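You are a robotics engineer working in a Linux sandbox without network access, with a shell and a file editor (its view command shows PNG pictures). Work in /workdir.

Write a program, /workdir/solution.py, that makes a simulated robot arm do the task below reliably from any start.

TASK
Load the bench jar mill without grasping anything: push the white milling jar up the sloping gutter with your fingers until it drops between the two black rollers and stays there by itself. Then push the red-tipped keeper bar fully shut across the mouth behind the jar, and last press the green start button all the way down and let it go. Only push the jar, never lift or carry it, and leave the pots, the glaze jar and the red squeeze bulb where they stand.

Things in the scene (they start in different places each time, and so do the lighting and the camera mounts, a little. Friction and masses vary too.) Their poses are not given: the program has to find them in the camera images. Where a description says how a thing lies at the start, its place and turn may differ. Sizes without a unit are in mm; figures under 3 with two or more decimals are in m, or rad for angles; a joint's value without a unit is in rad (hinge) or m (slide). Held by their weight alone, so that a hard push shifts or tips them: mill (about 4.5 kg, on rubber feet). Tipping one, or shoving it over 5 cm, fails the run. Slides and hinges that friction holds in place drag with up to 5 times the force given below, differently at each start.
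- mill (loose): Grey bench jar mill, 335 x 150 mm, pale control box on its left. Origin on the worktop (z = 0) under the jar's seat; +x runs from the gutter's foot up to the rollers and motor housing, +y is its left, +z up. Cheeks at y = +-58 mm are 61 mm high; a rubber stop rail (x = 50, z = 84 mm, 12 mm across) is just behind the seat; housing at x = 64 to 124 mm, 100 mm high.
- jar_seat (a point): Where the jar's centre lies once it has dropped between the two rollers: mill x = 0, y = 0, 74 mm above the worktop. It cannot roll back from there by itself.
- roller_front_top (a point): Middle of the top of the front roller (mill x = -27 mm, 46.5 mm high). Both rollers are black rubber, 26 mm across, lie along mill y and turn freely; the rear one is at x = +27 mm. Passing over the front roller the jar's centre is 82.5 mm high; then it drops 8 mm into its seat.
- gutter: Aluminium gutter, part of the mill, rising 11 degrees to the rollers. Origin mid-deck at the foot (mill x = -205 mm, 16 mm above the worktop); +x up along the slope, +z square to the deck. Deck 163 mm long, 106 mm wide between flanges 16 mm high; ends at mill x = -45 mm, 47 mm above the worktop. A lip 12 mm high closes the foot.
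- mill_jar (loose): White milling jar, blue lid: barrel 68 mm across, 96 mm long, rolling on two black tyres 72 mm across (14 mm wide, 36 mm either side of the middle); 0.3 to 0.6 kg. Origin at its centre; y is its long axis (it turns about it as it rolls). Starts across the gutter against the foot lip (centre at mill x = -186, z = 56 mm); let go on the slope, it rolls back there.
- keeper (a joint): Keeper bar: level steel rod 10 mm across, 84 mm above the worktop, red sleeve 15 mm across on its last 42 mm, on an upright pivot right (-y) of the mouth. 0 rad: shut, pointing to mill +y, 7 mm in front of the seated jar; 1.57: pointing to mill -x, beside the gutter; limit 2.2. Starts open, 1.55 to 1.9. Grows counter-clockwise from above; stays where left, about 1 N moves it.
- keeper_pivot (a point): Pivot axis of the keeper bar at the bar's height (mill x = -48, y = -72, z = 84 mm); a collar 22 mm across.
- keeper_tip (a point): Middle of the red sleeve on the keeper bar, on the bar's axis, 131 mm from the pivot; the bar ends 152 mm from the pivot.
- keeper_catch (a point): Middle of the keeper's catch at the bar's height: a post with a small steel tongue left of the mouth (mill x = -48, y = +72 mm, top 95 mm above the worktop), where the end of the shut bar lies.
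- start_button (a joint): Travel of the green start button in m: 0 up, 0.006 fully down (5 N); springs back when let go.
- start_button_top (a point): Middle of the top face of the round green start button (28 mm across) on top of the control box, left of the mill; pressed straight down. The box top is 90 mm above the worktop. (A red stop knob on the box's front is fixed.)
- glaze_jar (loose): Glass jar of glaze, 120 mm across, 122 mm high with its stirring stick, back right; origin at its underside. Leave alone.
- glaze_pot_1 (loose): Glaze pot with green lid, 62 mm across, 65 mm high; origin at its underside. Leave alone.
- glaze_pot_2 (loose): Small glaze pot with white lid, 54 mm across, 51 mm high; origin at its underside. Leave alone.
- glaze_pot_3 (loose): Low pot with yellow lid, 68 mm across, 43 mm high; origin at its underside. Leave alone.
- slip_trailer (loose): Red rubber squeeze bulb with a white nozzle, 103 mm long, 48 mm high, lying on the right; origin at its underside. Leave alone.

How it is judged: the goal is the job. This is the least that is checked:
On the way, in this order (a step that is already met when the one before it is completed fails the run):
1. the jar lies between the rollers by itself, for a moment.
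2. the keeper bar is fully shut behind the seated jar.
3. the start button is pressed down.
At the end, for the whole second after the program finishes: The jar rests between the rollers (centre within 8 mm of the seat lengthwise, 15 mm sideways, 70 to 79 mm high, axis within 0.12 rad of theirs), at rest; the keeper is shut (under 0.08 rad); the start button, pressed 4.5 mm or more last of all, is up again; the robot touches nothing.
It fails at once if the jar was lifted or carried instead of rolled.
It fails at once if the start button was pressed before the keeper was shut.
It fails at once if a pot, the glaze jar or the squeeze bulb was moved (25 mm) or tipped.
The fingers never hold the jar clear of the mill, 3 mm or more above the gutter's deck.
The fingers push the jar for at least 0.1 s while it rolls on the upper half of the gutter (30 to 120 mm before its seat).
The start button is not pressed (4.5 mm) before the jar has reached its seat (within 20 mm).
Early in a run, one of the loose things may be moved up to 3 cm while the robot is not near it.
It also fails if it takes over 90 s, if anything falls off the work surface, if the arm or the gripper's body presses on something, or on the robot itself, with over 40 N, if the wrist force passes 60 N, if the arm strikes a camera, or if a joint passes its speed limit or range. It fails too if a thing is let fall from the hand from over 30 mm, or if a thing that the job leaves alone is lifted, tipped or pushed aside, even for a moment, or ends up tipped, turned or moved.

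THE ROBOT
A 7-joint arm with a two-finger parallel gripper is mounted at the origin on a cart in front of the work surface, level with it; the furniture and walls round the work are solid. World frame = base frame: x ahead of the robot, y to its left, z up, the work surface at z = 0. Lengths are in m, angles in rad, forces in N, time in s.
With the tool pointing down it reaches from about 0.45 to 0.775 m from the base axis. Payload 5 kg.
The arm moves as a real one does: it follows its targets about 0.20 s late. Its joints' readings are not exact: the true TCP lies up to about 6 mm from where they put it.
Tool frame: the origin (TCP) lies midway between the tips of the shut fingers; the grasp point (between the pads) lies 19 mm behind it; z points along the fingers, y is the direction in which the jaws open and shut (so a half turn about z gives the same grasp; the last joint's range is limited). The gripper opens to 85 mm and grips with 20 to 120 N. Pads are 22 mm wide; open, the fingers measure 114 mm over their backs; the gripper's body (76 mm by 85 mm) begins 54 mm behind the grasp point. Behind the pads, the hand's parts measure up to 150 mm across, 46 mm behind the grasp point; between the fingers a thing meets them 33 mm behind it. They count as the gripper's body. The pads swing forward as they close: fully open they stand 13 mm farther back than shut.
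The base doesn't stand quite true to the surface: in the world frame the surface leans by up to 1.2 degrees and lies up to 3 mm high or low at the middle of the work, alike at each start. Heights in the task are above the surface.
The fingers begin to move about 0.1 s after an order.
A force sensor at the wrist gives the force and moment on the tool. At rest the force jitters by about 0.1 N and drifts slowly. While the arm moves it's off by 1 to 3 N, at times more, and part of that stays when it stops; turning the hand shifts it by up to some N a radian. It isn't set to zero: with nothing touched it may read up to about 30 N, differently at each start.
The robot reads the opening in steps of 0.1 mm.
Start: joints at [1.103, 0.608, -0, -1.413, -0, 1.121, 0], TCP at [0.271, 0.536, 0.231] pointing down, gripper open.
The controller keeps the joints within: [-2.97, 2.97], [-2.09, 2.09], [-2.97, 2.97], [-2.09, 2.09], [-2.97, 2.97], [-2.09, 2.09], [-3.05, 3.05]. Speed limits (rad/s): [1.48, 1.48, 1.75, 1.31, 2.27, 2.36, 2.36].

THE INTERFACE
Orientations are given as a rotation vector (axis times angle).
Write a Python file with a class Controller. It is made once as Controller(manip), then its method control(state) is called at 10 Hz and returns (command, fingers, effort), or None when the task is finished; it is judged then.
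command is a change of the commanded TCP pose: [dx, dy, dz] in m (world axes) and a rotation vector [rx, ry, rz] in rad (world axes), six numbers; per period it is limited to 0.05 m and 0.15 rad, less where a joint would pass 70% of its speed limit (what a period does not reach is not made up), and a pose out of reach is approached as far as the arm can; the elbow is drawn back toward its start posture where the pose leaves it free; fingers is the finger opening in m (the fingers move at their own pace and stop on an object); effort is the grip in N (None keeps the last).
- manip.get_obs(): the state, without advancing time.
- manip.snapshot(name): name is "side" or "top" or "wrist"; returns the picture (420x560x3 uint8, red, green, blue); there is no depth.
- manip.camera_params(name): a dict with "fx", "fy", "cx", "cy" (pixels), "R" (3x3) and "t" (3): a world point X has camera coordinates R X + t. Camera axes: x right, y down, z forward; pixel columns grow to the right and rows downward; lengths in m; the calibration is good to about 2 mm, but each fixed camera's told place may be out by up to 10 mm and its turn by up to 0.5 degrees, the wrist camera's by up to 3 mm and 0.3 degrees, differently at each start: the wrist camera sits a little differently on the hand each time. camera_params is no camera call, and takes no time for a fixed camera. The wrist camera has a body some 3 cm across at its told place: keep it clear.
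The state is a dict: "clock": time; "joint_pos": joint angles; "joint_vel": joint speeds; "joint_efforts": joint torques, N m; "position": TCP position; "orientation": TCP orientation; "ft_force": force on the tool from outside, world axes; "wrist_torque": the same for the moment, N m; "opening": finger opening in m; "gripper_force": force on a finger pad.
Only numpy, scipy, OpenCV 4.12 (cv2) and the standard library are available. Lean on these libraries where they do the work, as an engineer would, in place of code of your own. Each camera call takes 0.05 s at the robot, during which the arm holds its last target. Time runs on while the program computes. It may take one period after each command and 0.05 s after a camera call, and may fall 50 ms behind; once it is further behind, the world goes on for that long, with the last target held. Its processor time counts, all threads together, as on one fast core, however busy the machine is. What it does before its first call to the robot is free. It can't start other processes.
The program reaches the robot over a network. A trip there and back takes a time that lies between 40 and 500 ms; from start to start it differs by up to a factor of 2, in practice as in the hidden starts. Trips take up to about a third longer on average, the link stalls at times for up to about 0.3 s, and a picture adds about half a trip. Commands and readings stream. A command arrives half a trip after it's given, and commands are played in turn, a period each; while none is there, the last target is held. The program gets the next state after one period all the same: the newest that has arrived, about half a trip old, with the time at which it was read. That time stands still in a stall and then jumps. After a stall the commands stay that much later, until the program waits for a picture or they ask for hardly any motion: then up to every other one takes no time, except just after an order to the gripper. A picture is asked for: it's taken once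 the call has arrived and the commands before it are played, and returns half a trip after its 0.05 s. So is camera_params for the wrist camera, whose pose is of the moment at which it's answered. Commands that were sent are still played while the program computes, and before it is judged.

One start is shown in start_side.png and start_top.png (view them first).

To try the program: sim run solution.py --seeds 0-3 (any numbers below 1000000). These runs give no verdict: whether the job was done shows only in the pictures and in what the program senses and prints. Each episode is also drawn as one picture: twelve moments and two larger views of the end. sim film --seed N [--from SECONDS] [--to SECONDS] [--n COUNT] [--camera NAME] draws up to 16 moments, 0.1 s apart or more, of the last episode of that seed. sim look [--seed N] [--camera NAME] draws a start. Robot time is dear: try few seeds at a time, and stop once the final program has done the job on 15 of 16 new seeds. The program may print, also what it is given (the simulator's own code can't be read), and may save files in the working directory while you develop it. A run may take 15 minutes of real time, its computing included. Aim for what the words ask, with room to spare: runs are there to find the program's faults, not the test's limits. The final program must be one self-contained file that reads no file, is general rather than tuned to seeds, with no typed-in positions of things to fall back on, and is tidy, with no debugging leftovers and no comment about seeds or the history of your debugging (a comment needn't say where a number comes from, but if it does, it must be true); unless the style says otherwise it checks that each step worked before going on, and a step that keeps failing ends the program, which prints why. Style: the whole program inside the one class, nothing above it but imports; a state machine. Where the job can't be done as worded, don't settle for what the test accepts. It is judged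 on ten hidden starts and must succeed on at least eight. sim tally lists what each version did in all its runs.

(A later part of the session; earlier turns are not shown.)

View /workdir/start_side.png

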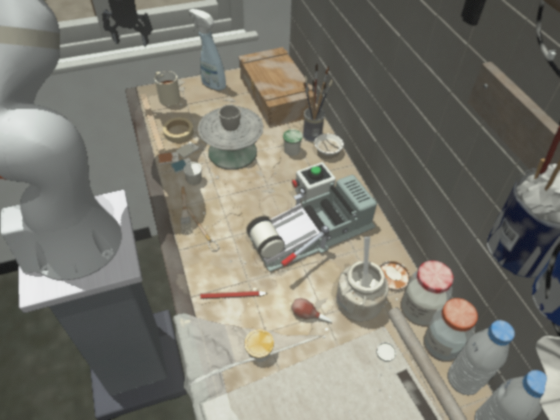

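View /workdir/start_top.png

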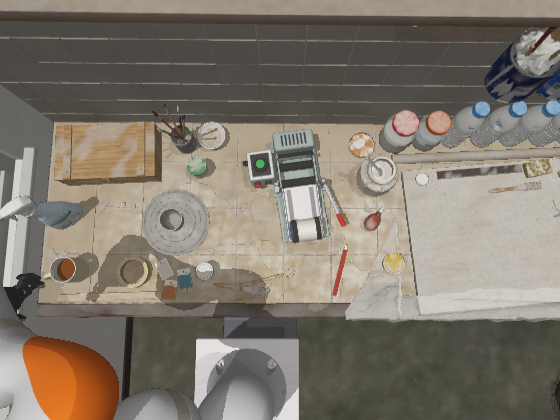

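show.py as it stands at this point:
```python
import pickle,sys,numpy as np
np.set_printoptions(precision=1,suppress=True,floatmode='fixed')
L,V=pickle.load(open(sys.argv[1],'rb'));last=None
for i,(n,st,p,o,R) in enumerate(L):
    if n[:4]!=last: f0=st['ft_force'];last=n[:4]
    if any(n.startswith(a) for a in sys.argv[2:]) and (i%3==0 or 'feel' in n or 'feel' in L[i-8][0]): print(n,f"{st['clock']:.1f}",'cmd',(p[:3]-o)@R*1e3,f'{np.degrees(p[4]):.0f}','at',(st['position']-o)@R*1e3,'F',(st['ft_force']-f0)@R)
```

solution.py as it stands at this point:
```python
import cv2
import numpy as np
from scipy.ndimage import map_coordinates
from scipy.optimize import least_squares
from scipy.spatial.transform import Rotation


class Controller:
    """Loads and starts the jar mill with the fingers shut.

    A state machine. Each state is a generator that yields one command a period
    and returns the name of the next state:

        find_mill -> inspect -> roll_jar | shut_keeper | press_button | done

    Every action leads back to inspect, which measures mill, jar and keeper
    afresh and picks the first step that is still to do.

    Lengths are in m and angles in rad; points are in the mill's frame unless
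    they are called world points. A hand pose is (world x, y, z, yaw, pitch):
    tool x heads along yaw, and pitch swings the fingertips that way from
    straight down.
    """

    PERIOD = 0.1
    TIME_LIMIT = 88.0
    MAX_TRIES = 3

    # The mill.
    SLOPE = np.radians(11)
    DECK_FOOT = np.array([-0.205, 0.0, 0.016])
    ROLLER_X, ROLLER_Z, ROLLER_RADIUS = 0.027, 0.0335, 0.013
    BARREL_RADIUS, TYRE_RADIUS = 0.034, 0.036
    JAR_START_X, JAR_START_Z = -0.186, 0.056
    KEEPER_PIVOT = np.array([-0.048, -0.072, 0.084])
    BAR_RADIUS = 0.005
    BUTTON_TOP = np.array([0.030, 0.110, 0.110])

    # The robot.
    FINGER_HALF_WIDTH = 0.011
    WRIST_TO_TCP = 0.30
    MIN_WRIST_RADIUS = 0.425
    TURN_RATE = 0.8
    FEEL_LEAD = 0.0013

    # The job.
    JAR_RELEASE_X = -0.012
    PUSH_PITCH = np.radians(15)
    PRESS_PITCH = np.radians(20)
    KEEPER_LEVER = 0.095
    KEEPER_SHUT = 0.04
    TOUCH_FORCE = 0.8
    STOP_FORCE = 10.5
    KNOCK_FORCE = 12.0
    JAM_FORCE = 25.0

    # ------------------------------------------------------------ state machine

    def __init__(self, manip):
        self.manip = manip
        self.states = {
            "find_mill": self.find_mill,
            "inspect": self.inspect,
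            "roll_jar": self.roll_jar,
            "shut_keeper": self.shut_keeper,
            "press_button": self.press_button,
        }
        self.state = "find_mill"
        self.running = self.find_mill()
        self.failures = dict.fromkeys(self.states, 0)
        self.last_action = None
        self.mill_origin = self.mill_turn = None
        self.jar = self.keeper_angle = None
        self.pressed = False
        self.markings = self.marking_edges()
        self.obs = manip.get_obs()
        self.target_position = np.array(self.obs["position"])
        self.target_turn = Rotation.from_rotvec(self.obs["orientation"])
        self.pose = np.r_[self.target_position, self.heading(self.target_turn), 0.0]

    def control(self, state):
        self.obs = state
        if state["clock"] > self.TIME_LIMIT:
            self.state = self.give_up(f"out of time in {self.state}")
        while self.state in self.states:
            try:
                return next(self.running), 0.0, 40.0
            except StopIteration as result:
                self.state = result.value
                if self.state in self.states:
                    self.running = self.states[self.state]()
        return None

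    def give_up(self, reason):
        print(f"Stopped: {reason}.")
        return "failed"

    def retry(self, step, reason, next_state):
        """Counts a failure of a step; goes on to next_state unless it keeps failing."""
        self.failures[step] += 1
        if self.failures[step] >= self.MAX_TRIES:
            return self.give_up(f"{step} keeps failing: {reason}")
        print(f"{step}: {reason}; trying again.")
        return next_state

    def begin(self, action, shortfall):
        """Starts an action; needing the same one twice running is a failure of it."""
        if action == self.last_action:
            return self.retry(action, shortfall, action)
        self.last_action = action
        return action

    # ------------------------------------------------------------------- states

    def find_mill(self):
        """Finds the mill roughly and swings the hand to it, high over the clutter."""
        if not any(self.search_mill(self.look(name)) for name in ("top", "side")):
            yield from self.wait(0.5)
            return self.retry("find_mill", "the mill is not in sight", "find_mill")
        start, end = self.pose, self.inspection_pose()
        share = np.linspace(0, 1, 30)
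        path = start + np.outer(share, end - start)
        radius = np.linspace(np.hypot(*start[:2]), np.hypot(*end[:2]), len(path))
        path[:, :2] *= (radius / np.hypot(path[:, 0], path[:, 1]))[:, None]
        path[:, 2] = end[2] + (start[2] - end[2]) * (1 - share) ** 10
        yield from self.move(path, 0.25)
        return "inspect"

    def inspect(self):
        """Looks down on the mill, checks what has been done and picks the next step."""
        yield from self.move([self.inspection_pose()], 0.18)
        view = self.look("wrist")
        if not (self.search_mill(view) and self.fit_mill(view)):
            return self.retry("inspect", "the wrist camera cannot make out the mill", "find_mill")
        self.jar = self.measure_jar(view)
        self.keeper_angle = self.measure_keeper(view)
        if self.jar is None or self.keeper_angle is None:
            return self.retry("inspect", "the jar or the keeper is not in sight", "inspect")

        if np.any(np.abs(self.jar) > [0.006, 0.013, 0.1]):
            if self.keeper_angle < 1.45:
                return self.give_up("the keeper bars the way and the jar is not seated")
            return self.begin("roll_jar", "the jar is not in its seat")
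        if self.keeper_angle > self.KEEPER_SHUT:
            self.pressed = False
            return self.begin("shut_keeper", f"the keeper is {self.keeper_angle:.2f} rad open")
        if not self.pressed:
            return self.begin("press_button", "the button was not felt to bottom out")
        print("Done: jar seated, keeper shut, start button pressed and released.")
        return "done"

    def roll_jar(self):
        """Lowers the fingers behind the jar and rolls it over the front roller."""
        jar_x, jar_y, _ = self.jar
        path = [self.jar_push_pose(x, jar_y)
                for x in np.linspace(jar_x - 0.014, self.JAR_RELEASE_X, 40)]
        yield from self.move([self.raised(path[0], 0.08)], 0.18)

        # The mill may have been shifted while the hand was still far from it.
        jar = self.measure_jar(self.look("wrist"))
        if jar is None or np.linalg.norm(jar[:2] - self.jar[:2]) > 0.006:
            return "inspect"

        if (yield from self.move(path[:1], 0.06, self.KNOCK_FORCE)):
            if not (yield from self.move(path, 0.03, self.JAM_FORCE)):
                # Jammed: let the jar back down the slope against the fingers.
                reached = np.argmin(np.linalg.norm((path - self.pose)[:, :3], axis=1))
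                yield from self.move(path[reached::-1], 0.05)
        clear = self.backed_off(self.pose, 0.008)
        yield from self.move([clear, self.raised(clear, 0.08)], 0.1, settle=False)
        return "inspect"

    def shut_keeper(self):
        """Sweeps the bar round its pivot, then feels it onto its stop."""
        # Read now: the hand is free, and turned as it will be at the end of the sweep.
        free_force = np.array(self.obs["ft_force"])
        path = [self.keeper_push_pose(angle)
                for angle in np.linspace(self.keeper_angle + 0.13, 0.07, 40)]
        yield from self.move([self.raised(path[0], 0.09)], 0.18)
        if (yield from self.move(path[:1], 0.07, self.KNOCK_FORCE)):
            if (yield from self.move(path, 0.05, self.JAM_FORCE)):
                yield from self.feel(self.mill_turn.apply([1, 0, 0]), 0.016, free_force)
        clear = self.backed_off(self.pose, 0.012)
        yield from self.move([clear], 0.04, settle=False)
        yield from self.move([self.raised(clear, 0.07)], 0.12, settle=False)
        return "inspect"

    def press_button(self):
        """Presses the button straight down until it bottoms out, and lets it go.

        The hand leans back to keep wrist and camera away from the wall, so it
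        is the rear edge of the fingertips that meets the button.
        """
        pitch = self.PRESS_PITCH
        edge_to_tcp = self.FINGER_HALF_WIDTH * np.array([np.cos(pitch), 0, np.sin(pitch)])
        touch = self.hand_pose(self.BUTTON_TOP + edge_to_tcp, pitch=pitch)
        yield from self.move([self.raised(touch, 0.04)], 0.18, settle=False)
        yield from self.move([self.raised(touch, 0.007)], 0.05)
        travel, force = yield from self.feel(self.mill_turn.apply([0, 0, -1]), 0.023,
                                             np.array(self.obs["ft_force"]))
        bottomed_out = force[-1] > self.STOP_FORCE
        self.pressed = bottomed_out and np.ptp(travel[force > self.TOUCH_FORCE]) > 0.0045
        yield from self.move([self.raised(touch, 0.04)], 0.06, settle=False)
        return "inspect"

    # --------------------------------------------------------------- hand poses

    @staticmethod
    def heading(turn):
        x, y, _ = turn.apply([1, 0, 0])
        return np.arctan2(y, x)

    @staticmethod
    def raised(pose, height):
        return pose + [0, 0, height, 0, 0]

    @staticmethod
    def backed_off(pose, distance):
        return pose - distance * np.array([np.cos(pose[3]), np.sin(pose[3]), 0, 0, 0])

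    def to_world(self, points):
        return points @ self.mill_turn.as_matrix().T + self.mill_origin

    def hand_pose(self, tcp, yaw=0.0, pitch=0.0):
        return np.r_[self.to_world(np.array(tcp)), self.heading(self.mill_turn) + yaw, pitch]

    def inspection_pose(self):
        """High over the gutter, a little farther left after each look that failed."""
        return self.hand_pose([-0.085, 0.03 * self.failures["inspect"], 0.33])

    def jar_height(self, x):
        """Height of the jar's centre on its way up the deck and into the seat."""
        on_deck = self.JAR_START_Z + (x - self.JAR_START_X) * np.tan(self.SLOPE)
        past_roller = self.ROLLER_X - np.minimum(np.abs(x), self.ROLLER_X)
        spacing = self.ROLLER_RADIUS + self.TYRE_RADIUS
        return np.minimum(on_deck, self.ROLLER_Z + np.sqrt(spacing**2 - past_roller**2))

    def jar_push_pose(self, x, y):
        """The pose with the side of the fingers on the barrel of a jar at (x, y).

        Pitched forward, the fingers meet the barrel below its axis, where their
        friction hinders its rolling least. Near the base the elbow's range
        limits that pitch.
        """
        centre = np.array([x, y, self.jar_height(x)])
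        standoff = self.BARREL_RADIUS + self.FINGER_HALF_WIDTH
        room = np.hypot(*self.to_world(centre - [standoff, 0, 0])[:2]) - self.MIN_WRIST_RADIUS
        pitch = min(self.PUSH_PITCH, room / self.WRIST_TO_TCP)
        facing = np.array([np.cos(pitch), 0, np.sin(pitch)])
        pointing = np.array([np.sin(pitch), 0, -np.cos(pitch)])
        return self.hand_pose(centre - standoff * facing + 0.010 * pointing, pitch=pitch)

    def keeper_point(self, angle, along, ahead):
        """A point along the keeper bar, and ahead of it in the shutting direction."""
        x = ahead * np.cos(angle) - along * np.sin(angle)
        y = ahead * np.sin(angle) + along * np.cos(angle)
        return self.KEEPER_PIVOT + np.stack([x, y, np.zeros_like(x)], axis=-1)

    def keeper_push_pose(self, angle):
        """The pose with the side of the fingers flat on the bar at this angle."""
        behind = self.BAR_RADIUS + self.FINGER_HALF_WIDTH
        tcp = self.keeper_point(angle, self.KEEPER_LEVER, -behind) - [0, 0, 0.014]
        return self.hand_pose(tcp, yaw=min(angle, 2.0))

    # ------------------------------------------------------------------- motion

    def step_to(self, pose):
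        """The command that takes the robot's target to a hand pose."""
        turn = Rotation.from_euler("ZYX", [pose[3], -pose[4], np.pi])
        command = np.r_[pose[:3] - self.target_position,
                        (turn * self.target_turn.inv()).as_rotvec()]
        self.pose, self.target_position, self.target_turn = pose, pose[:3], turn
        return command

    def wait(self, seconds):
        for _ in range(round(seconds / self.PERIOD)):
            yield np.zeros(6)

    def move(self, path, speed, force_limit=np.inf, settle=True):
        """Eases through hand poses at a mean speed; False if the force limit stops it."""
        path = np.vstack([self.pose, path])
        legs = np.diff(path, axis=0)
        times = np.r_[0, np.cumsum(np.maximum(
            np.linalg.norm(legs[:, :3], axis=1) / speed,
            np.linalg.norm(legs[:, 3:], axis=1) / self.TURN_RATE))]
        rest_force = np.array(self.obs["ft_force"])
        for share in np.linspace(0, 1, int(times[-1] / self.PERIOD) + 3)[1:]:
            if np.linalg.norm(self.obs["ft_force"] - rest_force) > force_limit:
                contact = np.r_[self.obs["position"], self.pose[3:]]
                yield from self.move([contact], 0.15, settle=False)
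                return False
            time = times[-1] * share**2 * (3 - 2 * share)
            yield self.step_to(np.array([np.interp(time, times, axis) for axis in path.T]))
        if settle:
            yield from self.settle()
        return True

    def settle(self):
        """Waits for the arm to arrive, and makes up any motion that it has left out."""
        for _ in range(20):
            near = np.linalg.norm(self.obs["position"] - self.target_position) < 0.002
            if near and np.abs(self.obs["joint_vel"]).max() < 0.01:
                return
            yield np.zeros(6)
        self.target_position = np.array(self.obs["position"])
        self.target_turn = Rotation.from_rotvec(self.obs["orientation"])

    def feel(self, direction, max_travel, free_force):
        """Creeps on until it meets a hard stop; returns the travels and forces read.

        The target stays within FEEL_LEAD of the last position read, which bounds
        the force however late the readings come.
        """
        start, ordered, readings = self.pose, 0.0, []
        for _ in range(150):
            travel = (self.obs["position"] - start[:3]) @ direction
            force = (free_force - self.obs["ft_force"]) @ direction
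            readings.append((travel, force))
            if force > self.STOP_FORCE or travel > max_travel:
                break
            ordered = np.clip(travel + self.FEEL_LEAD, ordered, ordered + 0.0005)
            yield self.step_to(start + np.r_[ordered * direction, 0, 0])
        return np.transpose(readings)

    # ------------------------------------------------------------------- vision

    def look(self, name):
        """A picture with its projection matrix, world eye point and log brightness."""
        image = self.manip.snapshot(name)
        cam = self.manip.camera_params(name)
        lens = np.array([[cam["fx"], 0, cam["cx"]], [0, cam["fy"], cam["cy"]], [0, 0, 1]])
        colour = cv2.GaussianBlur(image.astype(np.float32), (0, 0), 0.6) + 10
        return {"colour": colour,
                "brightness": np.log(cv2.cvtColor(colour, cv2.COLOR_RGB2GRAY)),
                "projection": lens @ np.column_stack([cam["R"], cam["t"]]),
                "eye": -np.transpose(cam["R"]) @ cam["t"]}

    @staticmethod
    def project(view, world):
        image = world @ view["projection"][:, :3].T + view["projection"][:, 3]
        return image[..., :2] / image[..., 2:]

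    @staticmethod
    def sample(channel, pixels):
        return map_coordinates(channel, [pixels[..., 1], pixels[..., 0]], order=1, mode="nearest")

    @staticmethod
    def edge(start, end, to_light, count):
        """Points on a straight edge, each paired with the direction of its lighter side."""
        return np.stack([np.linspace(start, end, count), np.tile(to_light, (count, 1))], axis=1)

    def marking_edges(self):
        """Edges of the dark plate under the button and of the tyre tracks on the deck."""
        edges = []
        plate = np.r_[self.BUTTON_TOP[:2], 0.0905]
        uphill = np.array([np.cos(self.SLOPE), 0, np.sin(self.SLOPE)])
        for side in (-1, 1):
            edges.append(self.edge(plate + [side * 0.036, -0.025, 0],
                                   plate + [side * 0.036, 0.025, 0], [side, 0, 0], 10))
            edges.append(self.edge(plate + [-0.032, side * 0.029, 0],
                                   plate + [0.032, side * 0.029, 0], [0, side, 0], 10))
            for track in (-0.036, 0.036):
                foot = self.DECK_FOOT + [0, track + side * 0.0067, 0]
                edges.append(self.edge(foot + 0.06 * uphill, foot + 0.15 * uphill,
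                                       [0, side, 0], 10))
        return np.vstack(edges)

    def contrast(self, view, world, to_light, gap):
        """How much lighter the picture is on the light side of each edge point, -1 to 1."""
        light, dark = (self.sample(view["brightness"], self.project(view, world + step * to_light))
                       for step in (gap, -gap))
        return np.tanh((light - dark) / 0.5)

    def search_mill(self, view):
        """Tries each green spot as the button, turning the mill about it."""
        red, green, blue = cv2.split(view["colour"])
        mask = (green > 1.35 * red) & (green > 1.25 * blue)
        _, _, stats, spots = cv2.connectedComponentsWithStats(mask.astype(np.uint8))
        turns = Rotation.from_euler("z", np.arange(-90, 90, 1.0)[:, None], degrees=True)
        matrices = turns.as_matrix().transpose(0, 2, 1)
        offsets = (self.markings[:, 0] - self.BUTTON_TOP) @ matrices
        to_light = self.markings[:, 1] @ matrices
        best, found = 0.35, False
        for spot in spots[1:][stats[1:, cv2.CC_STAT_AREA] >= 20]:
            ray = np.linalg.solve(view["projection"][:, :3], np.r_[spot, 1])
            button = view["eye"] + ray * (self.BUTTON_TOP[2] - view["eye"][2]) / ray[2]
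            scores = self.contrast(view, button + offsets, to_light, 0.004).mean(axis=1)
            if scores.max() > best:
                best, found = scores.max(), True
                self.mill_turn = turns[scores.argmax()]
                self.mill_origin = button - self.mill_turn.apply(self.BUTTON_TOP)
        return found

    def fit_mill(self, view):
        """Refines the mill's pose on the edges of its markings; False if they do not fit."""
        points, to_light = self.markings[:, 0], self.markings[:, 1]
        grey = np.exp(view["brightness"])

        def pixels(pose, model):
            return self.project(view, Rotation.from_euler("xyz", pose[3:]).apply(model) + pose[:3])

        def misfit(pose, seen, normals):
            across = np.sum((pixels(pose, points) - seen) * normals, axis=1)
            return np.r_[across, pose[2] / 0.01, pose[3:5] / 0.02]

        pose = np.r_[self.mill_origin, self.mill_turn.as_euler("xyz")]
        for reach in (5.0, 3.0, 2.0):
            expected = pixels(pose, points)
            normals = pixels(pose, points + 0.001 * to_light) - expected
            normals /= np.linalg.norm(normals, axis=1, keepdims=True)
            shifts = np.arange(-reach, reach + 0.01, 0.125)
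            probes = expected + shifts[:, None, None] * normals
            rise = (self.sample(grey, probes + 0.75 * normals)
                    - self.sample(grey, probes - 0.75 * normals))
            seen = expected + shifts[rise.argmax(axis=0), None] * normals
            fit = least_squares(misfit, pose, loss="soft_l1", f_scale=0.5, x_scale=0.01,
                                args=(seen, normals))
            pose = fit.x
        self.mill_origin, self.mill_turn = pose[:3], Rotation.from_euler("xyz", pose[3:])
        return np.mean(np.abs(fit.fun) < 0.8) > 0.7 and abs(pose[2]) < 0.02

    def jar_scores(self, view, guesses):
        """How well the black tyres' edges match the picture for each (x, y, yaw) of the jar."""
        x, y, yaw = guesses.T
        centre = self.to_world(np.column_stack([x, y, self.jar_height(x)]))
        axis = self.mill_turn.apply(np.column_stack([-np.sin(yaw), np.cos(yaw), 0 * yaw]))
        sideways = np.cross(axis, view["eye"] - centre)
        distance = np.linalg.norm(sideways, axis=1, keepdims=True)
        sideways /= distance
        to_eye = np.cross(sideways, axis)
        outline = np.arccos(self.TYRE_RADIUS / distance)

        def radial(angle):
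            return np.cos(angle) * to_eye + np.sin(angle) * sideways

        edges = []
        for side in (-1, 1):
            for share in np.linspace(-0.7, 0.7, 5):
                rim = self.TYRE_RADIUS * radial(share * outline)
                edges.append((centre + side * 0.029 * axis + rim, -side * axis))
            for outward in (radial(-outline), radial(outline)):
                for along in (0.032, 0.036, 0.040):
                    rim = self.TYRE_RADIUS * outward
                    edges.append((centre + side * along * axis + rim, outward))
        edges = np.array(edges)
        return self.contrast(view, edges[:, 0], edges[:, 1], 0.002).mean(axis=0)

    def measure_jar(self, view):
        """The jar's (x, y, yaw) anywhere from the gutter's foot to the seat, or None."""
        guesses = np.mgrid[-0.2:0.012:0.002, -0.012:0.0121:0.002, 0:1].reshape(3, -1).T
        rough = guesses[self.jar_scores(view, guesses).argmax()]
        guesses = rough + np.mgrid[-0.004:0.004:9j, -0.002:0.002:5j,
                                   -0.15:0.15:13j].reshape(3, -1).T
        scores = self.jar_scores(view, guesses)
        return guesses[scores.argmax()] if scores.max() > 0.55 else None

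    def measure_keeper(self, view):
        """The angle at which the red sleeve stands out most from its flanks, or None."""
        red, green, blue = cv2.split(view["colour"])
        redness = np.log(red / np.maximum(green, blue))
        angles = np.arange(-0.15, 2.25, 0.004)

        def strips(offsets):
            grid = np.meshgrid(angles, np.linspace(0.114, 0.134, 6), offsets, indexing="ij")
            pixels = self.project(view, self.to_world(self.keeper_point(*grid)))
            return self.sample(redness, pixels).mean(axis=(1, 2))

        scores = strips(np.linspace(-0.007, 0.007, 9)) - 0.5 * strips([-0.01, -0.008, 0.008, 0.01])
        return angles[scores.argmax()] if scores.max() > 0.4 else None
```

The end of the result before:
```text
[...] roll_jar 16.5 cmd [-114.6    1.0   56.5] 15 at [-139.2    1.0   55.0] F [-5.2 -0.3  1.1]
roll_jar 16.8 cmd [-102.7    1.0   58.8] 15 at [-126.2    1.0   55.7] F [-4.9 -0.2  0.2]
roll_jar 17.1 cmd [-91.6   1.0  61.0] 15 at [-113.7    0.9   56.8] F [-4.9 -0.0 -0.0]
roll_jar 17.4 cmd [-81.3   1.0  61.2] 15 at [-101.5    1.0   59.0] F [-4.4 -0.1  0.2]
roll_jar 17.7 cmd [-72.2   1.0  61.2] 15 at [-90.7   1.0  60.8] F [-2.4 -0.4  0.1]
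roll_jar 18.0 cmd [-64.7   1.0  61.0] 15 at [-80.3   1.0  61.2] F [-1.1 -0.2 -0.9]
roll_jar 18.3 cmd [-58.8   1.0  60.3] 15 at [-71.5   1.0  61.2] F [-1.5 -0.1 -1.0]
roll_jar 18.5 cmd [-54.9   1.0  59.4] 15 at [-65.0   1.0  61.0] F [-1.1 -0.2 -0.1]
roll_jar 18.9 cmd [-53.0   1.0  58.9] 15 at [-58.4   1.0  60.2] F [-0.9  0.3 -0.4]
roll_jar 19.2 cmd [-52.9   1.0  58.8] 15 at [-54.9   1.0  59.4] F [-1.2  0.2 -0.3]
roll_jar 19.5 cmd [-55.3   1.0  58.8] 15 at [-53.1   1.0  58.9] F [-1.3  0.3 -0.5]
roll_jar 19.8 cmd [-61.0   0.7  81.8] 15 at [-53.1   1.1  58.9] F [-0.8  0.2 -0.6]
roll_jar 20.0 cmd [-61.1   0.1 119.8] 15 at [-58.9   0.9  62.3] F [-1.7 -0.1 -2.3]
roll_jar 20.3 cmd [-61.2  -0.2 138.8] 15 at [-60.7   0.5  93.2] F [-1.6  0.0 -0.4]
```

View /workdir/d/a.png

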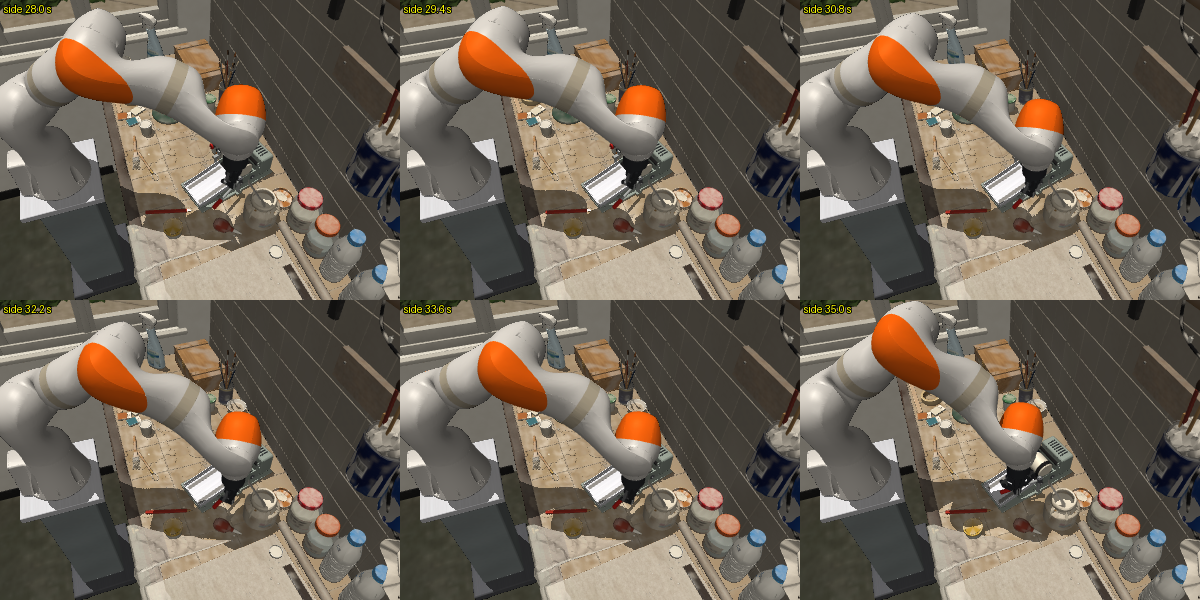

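```bash
cd /workdir; python3 - <<'E'
s=open('solution.py').read()
def rep(a,b):
    global s
    assert s.count(a)==1,a
    s=s.replace(a,b)
rep('''        jar_x, jar_y, _ = self.jar
        path = [self.jar_push_pose(x, jar_y)
                for x in np.linspace(jar_x - 0.014, self.JAR_RELEASE_X, 40)]
''','''        path = self.jar_push_path()
''')
a=s.index('    def jar_push_pose(');b=s.index('    def keeper_point')
s=s[:a]+'''    def jar_push_pose(self, x, y, overlap):
        """The pose that touches a jar at (x, y) with the fingers' side, overlap from the tips.

        Pitched forward, the fingers meet the barrel below its axis, where their
        friction hinders its rolling least. Near the base the elbow's range
        limits that pitch, and may even make the hand lean over the jar.
        """
        pitches = np.linspace(self.PUSH_PITCH, -0.45, 200)
        facing = np.column_stack([np.cos(pitches), 0 * pitches, np.sin(pitches)])
        pointing = np.cross([0, 1, 0], facing)
        standoff = self.BARREL_RADIUS + self.FINGER_HALF_WIDTH
        tips = [x, y, self.jar_height(x)] - standoff * facing + overlap * pointing
        wrists = self.to_world(tips - self.WRIST_TO_TCP * pointing)
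        best = np.argmax(np.hypot(wrists[:, 0], wrists[:, 1]) >= self.MIN_WRIST_RADIUS)
        return self.hand_pose(tips[best], pitch=pitches[best])

    def jar_push_path(self):
        """Hand poses from just behind the jar to where it rolls on into its seat.

        Friction could lock the jar under a hand that leans over it. Such a hand
        starts deep, rides up with the barrel and slides a little along it, which
        turns the friction aside until there is room to pitch forward.
        """
        x, y, _ = self.jar
        pitch = self.jar_push_pose(x, y, self.PUSH_OVERLAP)[4]
        lean = np.interp(pitch, [-0.05, 0.1], [1, 0])
        path = []
        for travel in np.linspace(-0.014, self.JAR_RELEASE_X - x, 60):
            fade = np.interp(travel, [0, 0.06], [1, 0]) ** 2
            aside = 0.016 * fade - np.interp(travel, [0.06, 0.12], [0.008, 0])
            overlap = self.PUSH_OVERLAP + 0.015 * lean * fade
            path.append(self.jar_push_pose(x + travel, y + lean * aside, overlap))
        return np.array(path)

'''+s[b:]
rep("MIN_WRIST_RADIUS = 0.425","MIN_WRIST_RADIUS = 0.42")
rep("    PUSH_PITCH =","    PUSH_OVERLAP = 0.009\n    PUSH_PITCH =")
rep("scores.max() > 0.55","scores.max() > 0.45")
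open('solution.py','w').write(s)
E
cat solution.py wrap.txt | sed 's/MIN_WRIST_RADIUS = 0.42/MIN_WRIST_RADIUS = 0.462/; s/TIME_LIMIT = 88.0/TIME_LIMIT = 24.5/' > stress.py; sim run stress.py --seeds 11;  python3 show.py $(ls -t d/run*|head -1) roll | tail -30
```

```text
seed 11: ran (25.96 s)
  peaks (forces smoothed over 0.04 s; joint_speed as a share of its limit): {'wrist_N': 17.03, 'joint_speed': 0.5}
  printed:
    7.4 inspect mill [ 0.6165 -0.0674 -0.0017] [-0.0151  0.004  -0.2754] jar [-0.186  0.001  0.   ] [0.9717]
       keeper 1.6020000000000016
    10.1 roll_jar mill [ 0.6165 -0.0674 -0.0017] [-0.0151  0.004  -0.2754] jar [-0.186  0.002  0.   ] [0.9231]
    22.7 inspect mill [ 0.6166 -0.0676 -0.0017] [-0.0179  0.0006 -0.2767] jar [ 0.    -0.001  0.   ] [0.9428]
       keeper 1.6020000000000016
    Stopped: out of time in shut_keeper.
    d/run_9797.pkl maxq [1.1  0.7  0.33 1.95 0.13 1.3  0.61] rollF [12.9  7.9 14.2]
seed 11 drawn, picture: /workdir/pics/film_7_11.png
1 run
roll_jar 12.0 cmd [-249.9    9.0   42.9] -16 at [-249.9    8.8   54.7] F [1.3 1.1 0.2]
roll_jar 12.3 cmd [-249.9    9.0   42.9] -16 at [-250.0    9.0   44.7] F [ 1.5 -0.2  0.4]
roll_jar 12.6 cmd [-249.4    9.0   42.9] -16 at [-249.9    9.0   43.0] F [ 1.4 -0.0  0.4]
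roll_jar 12.9 cmd [-246.9    9.0   43.0] -16 at [-249.8    9.0   42.9] F [1.7 0.2 0.4]
roll_jar 13.1 cmd [-242.4    9.0   43.1] -15 at [-248.8    9.0   42.9] F [1.2 0.2 0.7]
roll_jar 13.5 cmd [-236.2    8.9   43.2] -14 at [-245.1    9.0   43.0] F [ 1.2 -0.2  0.5]
roll_jar 13.8 cmd [-229.3    6.3   45.8] -12 at [-240.2    9.0   43.0] F [0.6 0.6 0.3]
roll_jar 14.1 cmd [-221.3    3.1   48.9] -11 at [-233.7    8.0   44.1] F [0.5 0.5 0.4]
roll_jar 14.4 cmd [-212.0   -0.2   52.3] -9 at [-227.2    5.2   47.0] F [-8.5  2.8  8.2]
roll_jar 14.7 cmd [-201.6   -3.2   55.4] -8 at [-219.1    2.0   50.2] F [-12.0   2.8  12.3]
roll_jar 15.0 cmd [-190.0   -5.5   58.0] -5 at [-209.6   -1.2   53.3] F [-10.0   1.6  10.8]
roll_jar 15.3 cmd [-177.5   -6.8   59.7] -3 at [-198.6   -4.0   56.2] F [-9.4  0.5  8.3]
roll_jar 15.6 cmd [-164.6   -6.1   60.3] -0 at [-188.7   -5.8   58.2] F [-8.1  0.9  6.9]
roll_jar 15.9 cmd [-151.5   -4.4   60.8] 2 at [-176.3   -6.8   59.7] F [-6.5 -0.8  5.5]
roll_jar 16.2 cmd [-138.5   -2.8   61.2] 5 at [-163.6   -6.0   60.2] F [-5.2  0.6  3.9]
roll_jar 16.5 cmd [-125.7   -1.2   61.6] 7 at [-150.5   -4.3   60.7] F [-5.8 -0.7  2.9]
roll_jar 16.8 cmd [-113.3    0.4   62.0] 10 at [-137.4   -2.7   61.1] F [-5.2 -0.6  1.7]
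roll_jar 17.1 cmd [-101.5    1.0   62.5] 12 at [-124.6   -1.1   61.6] F [-4.7 -0.5  1.0]
roll_jar 17.4 cmd [-90.5   1.0  62.8] 14 at [-112.0    0.5   62.0] F [-4.4 -0.5  0.9]
roll_jar 17.7 cmd [-80.5   1.0  62.2] 15 at [-100.6    0.9   62.4] F [-3.2 -0.8  0.7]
roll_jar 18.0 cmd [-71.8   1.0  62.2] 15 at [-89.6   1.0  62.4] F [-2.8 -0.3 -0.5]
roll_jar 18.3 cmd [-64.4   1.0  62.0] 15 at [-79.6   1.0  62.2] F [-1.5 -0.2 -1.1]
roll_jar 18.5 cmd [-58.8   1.0  61.2] 15 at [-72.1   1.0  62.2] F [-1.1 -0.3  0.0]
roll_jar 18.9 cmd [-55.0   1.0  60.3] 15 at [-63.9   1.0  61.9] F [-0.9  0.3 -0.3]
roll_jar 19.2 cmd [-53.3   1.0  59.8] 15 at [-58.7   1.0  61.2] F [-1.1  0.3 -0.3]
roll_jar 19.5 cmd [-53.1   1.0  59.8] 15 at [-54.9   1.0  60.3] F [-1.3  0.3 -0.5]
roll_jar 19.8 cmd [-55.6   1.0  59.8] 15 at [-53.3   1.0  59.9] F [-1.1 -0.1 -0.7]
roll_jar 20.0 cmd [-61.2   0.7  82.7] 15 at [-53.2   1.0  59.8] F [-1.0 -0.2 -0.8]
roll_jar 20.3 cmd [-61.4   0.1 120.8] 15 at [-59.3   0.9  63.8] F [-1.8  0.2 -1.6]
roll_jar 20.7 cmd [-61.5  -0.2 139.8] 15 at [-61.0   0.4 100.3] F [-1.2  0.3 -1.7]
```

```bash
cd /workdir; (cat solution.py wrap.txt; cat <<'E'
    def roll_jar(s):
        if not s.failures['roll_jar']: s.mill_origin=s.mill_origin+[0.012,0.02,0]
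        return super().roll_jar()
E
) | sed 's/TIME_LIMIT = 88.0/TIME_LIMIT = 22/' > stress.py; sim run stress.py --seeds 3; sim run solution.py --seeds 100-103
```

```text
seed 3: ran (23.49 s)
  peaks (forces smoothed over 0.04 s; joint_speed as a share of its limit): {'wrist_N': 6.62, 'joint_speed': 0.47}
  printed:
    7.5 inspect mill [ 0.643  -0.0384  0.0009] [-0.0101 -0.0031  0.0576] jar [-0.186 -0.003  0.   ] [0.7895]
       keeper 1.6100000000000017
    10.1 roll_jar mill [ 0.655  -0.0184  0.0009] [-0.0101 -0.0031  0.0576] jar None None
    12.9 inspect mill [ 0.6431 -0.0383  0.0002] [-0.0082 -0.009   0.0564] jar [-0.187 -0.001 -0.025] [0.7236]
       keeper 1.6180000000000017
    roll_jar: the jar is not in its seat; trying again.
    15.8 roll_jar mill [ 0.6431 -0.0383  0.0002] [-0.0082 -0.009   0.0564] jar [-0.186 -0.002  0.   ] [0.9352]
    Stopped: out of time in roll_jar.
    d/run_2241.pkl maxq [1.1  0.65 0.27 2.06 0.12 1.31 0.24] rollF [8.  2.7 6.1]
seed 3 drawn, picture: /workdir/pics/film_8_3.png
1 run
seed 100: ran (60.63 s)
  peaks (forces smoothed over 0.04 s; joint_speed as a share of its limit): {'wrist_N': 19.55, 'joint_speed': 0.51}
  printed:
    Done: jar seated, keeper shut, start button pressed and released.
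seed 101: ran (61.53 s)
  peaks (forces smoothed over 0.04 s; joint_speed as a share of its limit): {'wrist_N': 19.81, 'joint_speed': 0.56}
  printed:
    Done: jar seated, keeper shut, start button pressed and released.
seed 102: ran (57.72 s)
  peaks (forces smoothed over 0.04 s; joint_speed as a share of its limit): {'wrist_N': 17.97, 'joint_speed': 0.53}
  printed:
    Done: jar seated, keeper shut, start button pressed and released.
seed 103: ran (61.53 s, 0.05 s of it while the program computed)
  peaks (forces smoothed over 0.04 s; joint_speed as a share of its limit): {'wrist_N': 19.98, 'joint_speed': 0.53}
  printed:
    Done: jar seated, keeper shut, start button pressed and released.
seed 100 drawn, picture: /workdir/pics/film_12_100.png
seed 101 drawn, picture: /workdir/pics/film_12_101.png
seed 102 drawn, picture: /workdir/pics/film_12_102.png
seed 103 drawn, picture: /workdir/pics/film_12_103.png
4 run
```

View /workdir/pics/film_12_101.png

```bash
cd /workdir; sed -n 1,330p solution.py
```

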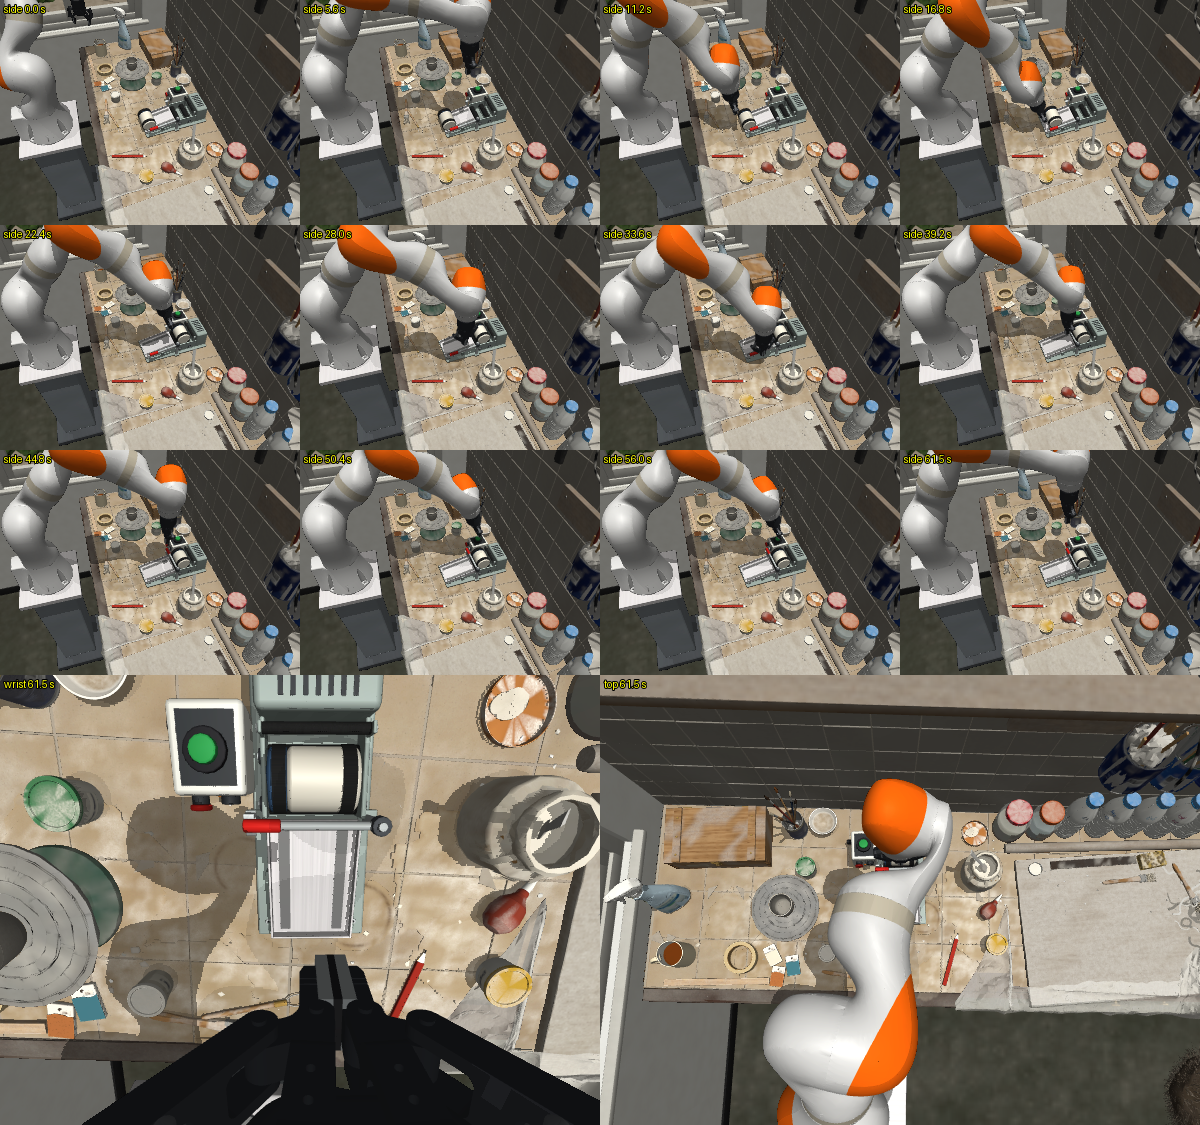

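```text
import cv2
import numpy as np
from scipy.ndimage import map_coordinates
from scipy.optimize import least_squares
from scipy.spatial.transform import Rotation


class Controller:
    """Loads and starts the jar mill with the fingers shut.

    A state machine. Each state is a generator that yields one command a period
    and returns the name of the next state:

        find_mill -> inspect -> roll_jar | shut_keeper | press_button | done

    Every action leads back to inspect, which measures mill, jar and keeper
    afresh and picks the first step that is still to do.

    Lengths are in m and angles in rad; points are in the mill's frame unless
    they are called world points. A hand pose is (world x, y, z, yaw, pitch):
    tool x heads along yaw, and pitch swings the fingertips that way from
    straight down.
    """

    PERIOD = 0.1
    TIME_LIMIT = 88.0
    MAX_TRIES = 3

    # The mill.
    SLOPE = np.radians(11)
    DECK_FOOT = np.array([-0.205, 0.0, 0.016])
    ROLLER_X, ROLLER_Z, ROLLER_RADIUS = 0.027, 0.0335, 0.013
    BARREL_RADIUS, TYRE_RADIUS = 0.034, 0.036
    JAR_START_X, JAR_START_Z = -0.186, 0.056
    KEEPER_PIVOT = np.array([-0.048, -0.072, 0.084])
    BAR_RADIUS = 0.005
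    BUTTON_TOP = np.array([0.030, 0.110, 0.110])

    # The robot.
    FINGER_HALF_WIDTH = 0.011
    WRIST_TO_TCP = 0.30
    MIN_WRIST_RADIUS = 0.42
    TURN_RATE = 0.8
    FEEL_LEAD = 0.0013

    # The job.
    JAR_RELEASE_X = -0.012
    PUSH_OVERLAP = 0.009
    PUSH_PITCH = np.radians(15)
    PRESS_PITCH = np.radians(20)
    KEEPER_LEVER = 0.095
    KEEPER_SHUT = 0.04
    TOUCH_FORCE = 0.8
    STOP_FORCE = 10.5
    KNOCK_FORCE = 12.0
    JAM_FORCE = 25.0

    # ------------------------------------------------------------ state machine

    def __init__(self, manip):
        self.manip = manip
        self.states = {
            "find_mill": self.find_mill,
            "inspect": self.inspect,
            "roll_jar": self.roll_jar,
            "shut_keeper": self.shut_keeper,
            "press_button": self.press_button,
        }
        self.state = "find_mill"
        self.running = self.find_mill()
        self.failures = dict.fromkeys(self.states, 0)
        self.last_action = None
        self.mill_origin = self.mill_turn = None
        self.jar = self.keeper_angle = None
        self.pressed = False
        self.markings = self.marking_edges()
        self.obs = manip.get_obs()
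        self.target_position = np.array(self.obs["position"])
        self.target_turn = Rotation.from_rotvec(self.obs["orientation"])
        self.pose = np.r_[self.target_position, self.heading(self.target_turn), 0.0]

    def control(self, state):
        self.obs = state
        if state["clock"] > self.TIME_LIMIT:
            self.state = self.give_up(f"out of time in {self.state}")
        while self.state in self.states:
            try:
                return next(self.running), 0.0, 40.0
            except StopIteration as result:
                self.state = result.value
                if self.state in self.states:
                    self.running = self.states[self.state]()
        return None

    def give_up(self, reason):
        print(f"Stopped: {reason}.")
        return "failed"

    def retry(self, step, reason, next_state):
        """Counts a failure of a step; goes on to next_state unless it keeps failing."""
        self.failures[step] += 1
        if self.failures[step] >= self.MAX_TRIES:
            return self.give_up(f"{step} keeps failing: {reason}")
        print(f"{step}: {reason}; trying again.")
        return next_state

    def begin(self, action, shortfall):
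        """Starts an action; needing the same one twice running is a failure of it."""
        if action == self.last_action:
            return self.retry(action, shortfall, action)
        self.last_action = action
        return action

    # ------------------------------------------------------------------- states

    def find_mill(self):
        """Finds the mill roughly and swings the hand to it, high over the clutter."""
        if not any(self.search_mill(self.look(name)) for name in ("top", "side")):
            yield from self.wait(0.5)
            return self.retry("find_mill", "the mill is not in sight", "find_mill")
        start, end = self.pose, self.inspection_pose()
        share = np.linspace(0, 1, 30)
        path = start + np.outer(share, end - start)
        radius = np.linspace(np.hypot(*start[:2]), np.hypot(*end[:2]), len(path))
        path[:, :2] *= (radius / np.hypot(path[:, 0], path[:, 1]))[:, None]
        path[:, 2] = end[2] + (start[2] - end[2]) * (1 - share) ** 10
        yield from self.move(path, 0.25)
        return "inspect"

    def inspect(self):
        """Looks down on the mill, checks what has been done and picks the next step."""
        yield from self.move([self.inspection_pose()], 0.18)
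        view = self.look("wrist")
        if not (self.search_mill(view) and self.fit_mill(view)):
            return self.retry("inspect", "the wrist camera cannot make out the mill", "find_mill")
        self.jar = self.measure_jar(view)
        self.keeper_angle = self.measure_keeper(view)
        if self.jar is None or self.keeper_angle is None:
            return self.retry("inspect", "the jar or the keeper is not in sight", "inspect")

        if np.any(np.abs(self.jar) > [0.006, 0.013, 0.1]):
            if self.keeper_angle < 1.45:
                return self.give_up("the keeper bars the way and the jar is not seated")
            return self.begin("roll_jar", "the jar is not in its seat")
        if self.keeper_angle > self.KEEPER_SHUT:
            self.pressed = False
            return self.begin("shut_keeper", f"the keeper is {self.keeper_angle:.2f} rad open")
        if not self.pressed:
            return self.begin("press_button", "the button was not felt to bottom out")
        print("Done: jar seated, keeper shut, start button pressed and released.")
        return "done"

    def roll_jar(self):
        """Lowers the fingers behind the jar and rolls it over the front roller."""
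        path = self.jar_push_path()
        yield from self.move([self.raised(path[0], 0.08)], 0.18)

        # The mill may have been shifted while the hand was still far from it.
        jar = self.measure_jar(self.look("wrist"))
        if jar is None or np.linalg.norm(jar[:2] - self.jar[:2]) > 0.006:
            return "inspect"

        if (yield from self.move(path[:1], 0.06, self.KNOCK_FORCE)):
            if not (yield from self.move(path, 0.03, self.JAM_FORCE)):
                # Jammed: let the jar back down the slope against the fingers.
                reached = np.argmin(np.linalg.norm((path - self.pose)[:, :3], axis=1))
                yield from self.move(path[reached::-1], 0.05)
        clear = self.backed_off(self.pose, 0.008)
        yield from self.move([clear, self.raised(clear, 0.08)], 0.1, settle=False)
        return "inspect"

    def shut_keeper(self):
        """Sweeps the bar round its pivot, then feels it onto its stop."""
        # Read now: the hand is free, and turned as it will be at the end of the sweep.
        free_force = np.array(self.obs["ft_force"])
        path = [self.keeper_push_pose(angle)
                for angle in np.linspace(self.keeper_angle + 0.13, 0.07, 40)]
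        yield from self.move([self.raised(path[0], 0.09)], 0.18)
        if (yield from self.move(path[:1], 0.07, self.KNOCK_FORCE)):
            if (yield from self.move(path, 0.05, self.JAM_FORCE)):
                yield from self.feel(self.mill_turn.apply([1, 0, 0]), 0.016, free_force)
        clear = self.backed_off(self.pose, 0.012)
        yield from self.move([clear], 0.04, settle=False)
        yield from self.move([self.raised(clear, 0.07)], 0.12, settle=False)
        return "inspect"

    def press_button(self):
        """Presses the button straight down until it bottoms out, and lets it go.

        The hand leans back to keep wrist and camera away from the wall, so it
        is the rear edge of the fingertips that meets the button.
        """
        pitch = self.PRESS_PITCH
        edge_to_tcp = self.FINGER_HALF_WIDTH * np.array([np.cos(pitch), 0, np.sin(pitch)])
        touch = self.hand_pose(self.BUTTON_TOP + edge_to_tcp, pitch=pitch)
        yield from self.move([self.raised(touch, 0.04)], 0.18, settle=False)
        yield from self.move([self.raised(touch, 0.007)], 0.05)
        travel, force = yield from self.feel(self.mill_turn.apply([0, 0, -1]), 0.023,
                                             np.array(self.obs["ft_force"]))
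        bottomed_out = force[-1] > self.STOP_FORCE
        self.pressed = bottomed_out and np.ptp(travel[force > self.TOUCH_FORCE]) > 0.0045
        yield from self.move([self.raised(touch, 0.04)], 0.06, settle=False)
        return "inspect"

    # --------------------------------------------------------------- hand poses

    @staticmethod
    def heading(turn):
        x, y, _ = turn.apply([1, 0, 0])
        return np.arctan2(y, x)

    @staticmethod
    def raised(pose, height):
        return pose + [0, 0, height, 0, 0]

    @staticmethod
    def backed_off(pose, distance):
        return pose - distance * np.array([np.cos(pose[3]), np.sin(pose[3]), 0, 0, 0])

    def to_world(self, points):
        return points @ self.mill_turn.as_matrix().T + self.mill_origin

    def hand_pose(self, tcp, yaw=0.0, pitch=0.0):
        return np.r_[self.to_world(np.array(tcp)), self.heading(self.mill_turn) + yaw, pitch]

    def inspection_pose(self):
        """High over the gutter, a little farther left after each look that failed."""
        return self.hand_pose([-0.085, 0.03 * self.failures["inspect"], 0.33])

    def jar_height(self, x):
        """Height of the jar's centre on its way up the deck and into the seat."""
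        on_deck = self.JAR_START_Z + (x - self.JAR_START_X) * np.tan(self.SLOPE)
        past_roller = self.ROLLER_X - np.minimum(np.abs(x), self.ROLLER_X)
        spacing = self.ROLLER_RADIUS + self.TYRE_RADIUS
        return np.minimum(on_deck, self.ROLLER_Z + np.sqrt(spacing**2 - past_roller**2))

    def jar_push_pose(self, x, y, overlap):
        """The pose that touches a jar at (x, y) with the fingers' side, overlap from the tips.

        Pitched forward, the fingers meet the barrel below its axis, where their
        friction hinders its rolling least. Near the base the elbow's range
        limits that pitch, and may even make the hand lean over the jar.
        """
        pitches = np.linspace(self.PUSH_PITCH, -0.45, 200)
        facing = np.column_stack([np.cos(pitches), 0 * pitches, np.sin(pitches)])
        pointing = np.cross([0, 1, 0], facing)
        standoff = self.BARREL_RADIUS + self.FINGER_HALF_WIDTH
        tips = [x, y, self.jar_height(x)] - standoff * facing + overlap * pointing
        wrists = self.to_world(tips - self.WRIST_TO_TCP * pointing)
        best = np.argmax(np.hypot(wrists[:, 0], wrists[:, 1]) >= self.MIN_WRIST_RADIUS)
        return self.hand_pose(tips[best], pitch=pitches[best])

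    def jar_push_path(self):
        """Hand poses from just behind the jar to where it rolls on into its seat.

        Friction could lock the jar under a hand that leans over it. Such a hand
        starts deep, rides up with the barrel and slides a little along it, which
        turns the friction aside until there is room to pitch forward.
        """
        x, y, _ = self.jar
        pitch = self.jar_push_pose(x, y, self.PUSH_OVERLAP)[4]
        lean = np.interp(pitch, [-0.05, 0.1], [1, 0])
        path = []
        for travel in np.linspace(-0.014, self.JAR_RELEASE_X - x, 60):
            fade = np.interp(travel, [0, 0.06], [1, 0]) ** 2
            aside = 0.016 * fade - np.interp(travel, [0.06, 0.12], [0.008, 0])
            overlap = self.PUSH_OVERLAP + 0.015 * lean * fade
            path.append(self.jar_push_pose(x + travel, y + lean * aside, overlap))
        return np.array(path)

    def keeper_point(self, angle, along, ahead):
        """A point along the keeper bar, and ahead of it in the shutting direction."""
        x = ahead * np.cos(angle) - along * np.sin(angle)
        y = ahead * np.sin(angle) + along * np.cos(angle)
        return self.KEEPER_PIVOT + np.stack([x, y, np.zeros_like(x)], axis=-1)

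    def keeper_push_pose(self, angle):
        """The pose with the side of the fingers flat on the bar at this angle."""
        behind = self.BAR_RADIUS + self.FINGER_HALF_WIDTH
        tcp = self.keeper_point(angle, self.KEEPER_LEVER, -behind) - [0, 0, 0.014]
        return self.hand_pose(tcp, yaw=min(angle, 2.0))

    # ------------------------------------------------------------------- motion

    def step_to(self, pose):
        """The command that takes the robot's target to a hand pose."""
        turn = Rotation.from_euler("ZYX", [pose[3], -pose[4], np.pi])
        command = np.r_[pose[:3] - self.target_position,
                        (turn * self.target_turn.inv()).as_rotvec()]
        self.pose, self.target_position, self.target_turn = pose, pose[:3], turn
        return command

    def wait(self, seconds):
        for _ in range(round(seconds / self.PERIOD)):
            yield np.zeros(6)

    def move(self, path, speed, force_limit=np.inf, settle=True):
        """Eases through hand poses at a mean speed; False if the force limit stops it."""
        path = np.vstack([self.pose, path])
        legs = np.diff(path, axis=0)
        times = np.r_[0, np.cumsum(np.maximum(
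            np.linalg.norm(legs[:, :3], axis=1) / speed,
            np.linalg.norm(legs[:, 3:], axis=1) / self.TURN_RATE))]
        rest_force = np.array(self.obs["ft_force"])
        for share in np.linspace(0, 1, int(times[-1] / self.PERIOD) + 3)[1:]:
            if np.linalg.norm(self.obs["ft_force"] - rest_force) > force_limit:
                contact = np.r_[self.obs["position"], self.pose[3:]]
                yield from self.move([contact], 0.15, settle=False)
                return False
            time = times[-1] * share**2 * (3 - 2 * share)
            yield self.step_to(np.array([np.interp(time, times, axis) for axis in path.T]))
        if settle:
            yield from self.settle()
        return True

    def settle(self):
        """Waits for the arm to arrive, and makes up any motion that it has left out."""
        for _ in range(20):
            near = np.linalg.norm(self.obs["position"] - self.target_position) < 0.002
            if near and np.abs(self.obs["joint_vel"]).max() < 0.01:
                return
            yield np.zeros(6)
        self.target_position = np.array(self.obs["position"])
        self.target_turn = Rotation.from_rotvec(self.obs["orientation"])

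    def feel(self, direction, max_travel, free_force):
        """Creeps on until it meets a hard stop; returns the travels and forces read.

        The target stays within FEEL_LEAD of the last position read, which bounds
        the force however late the readings come.
```

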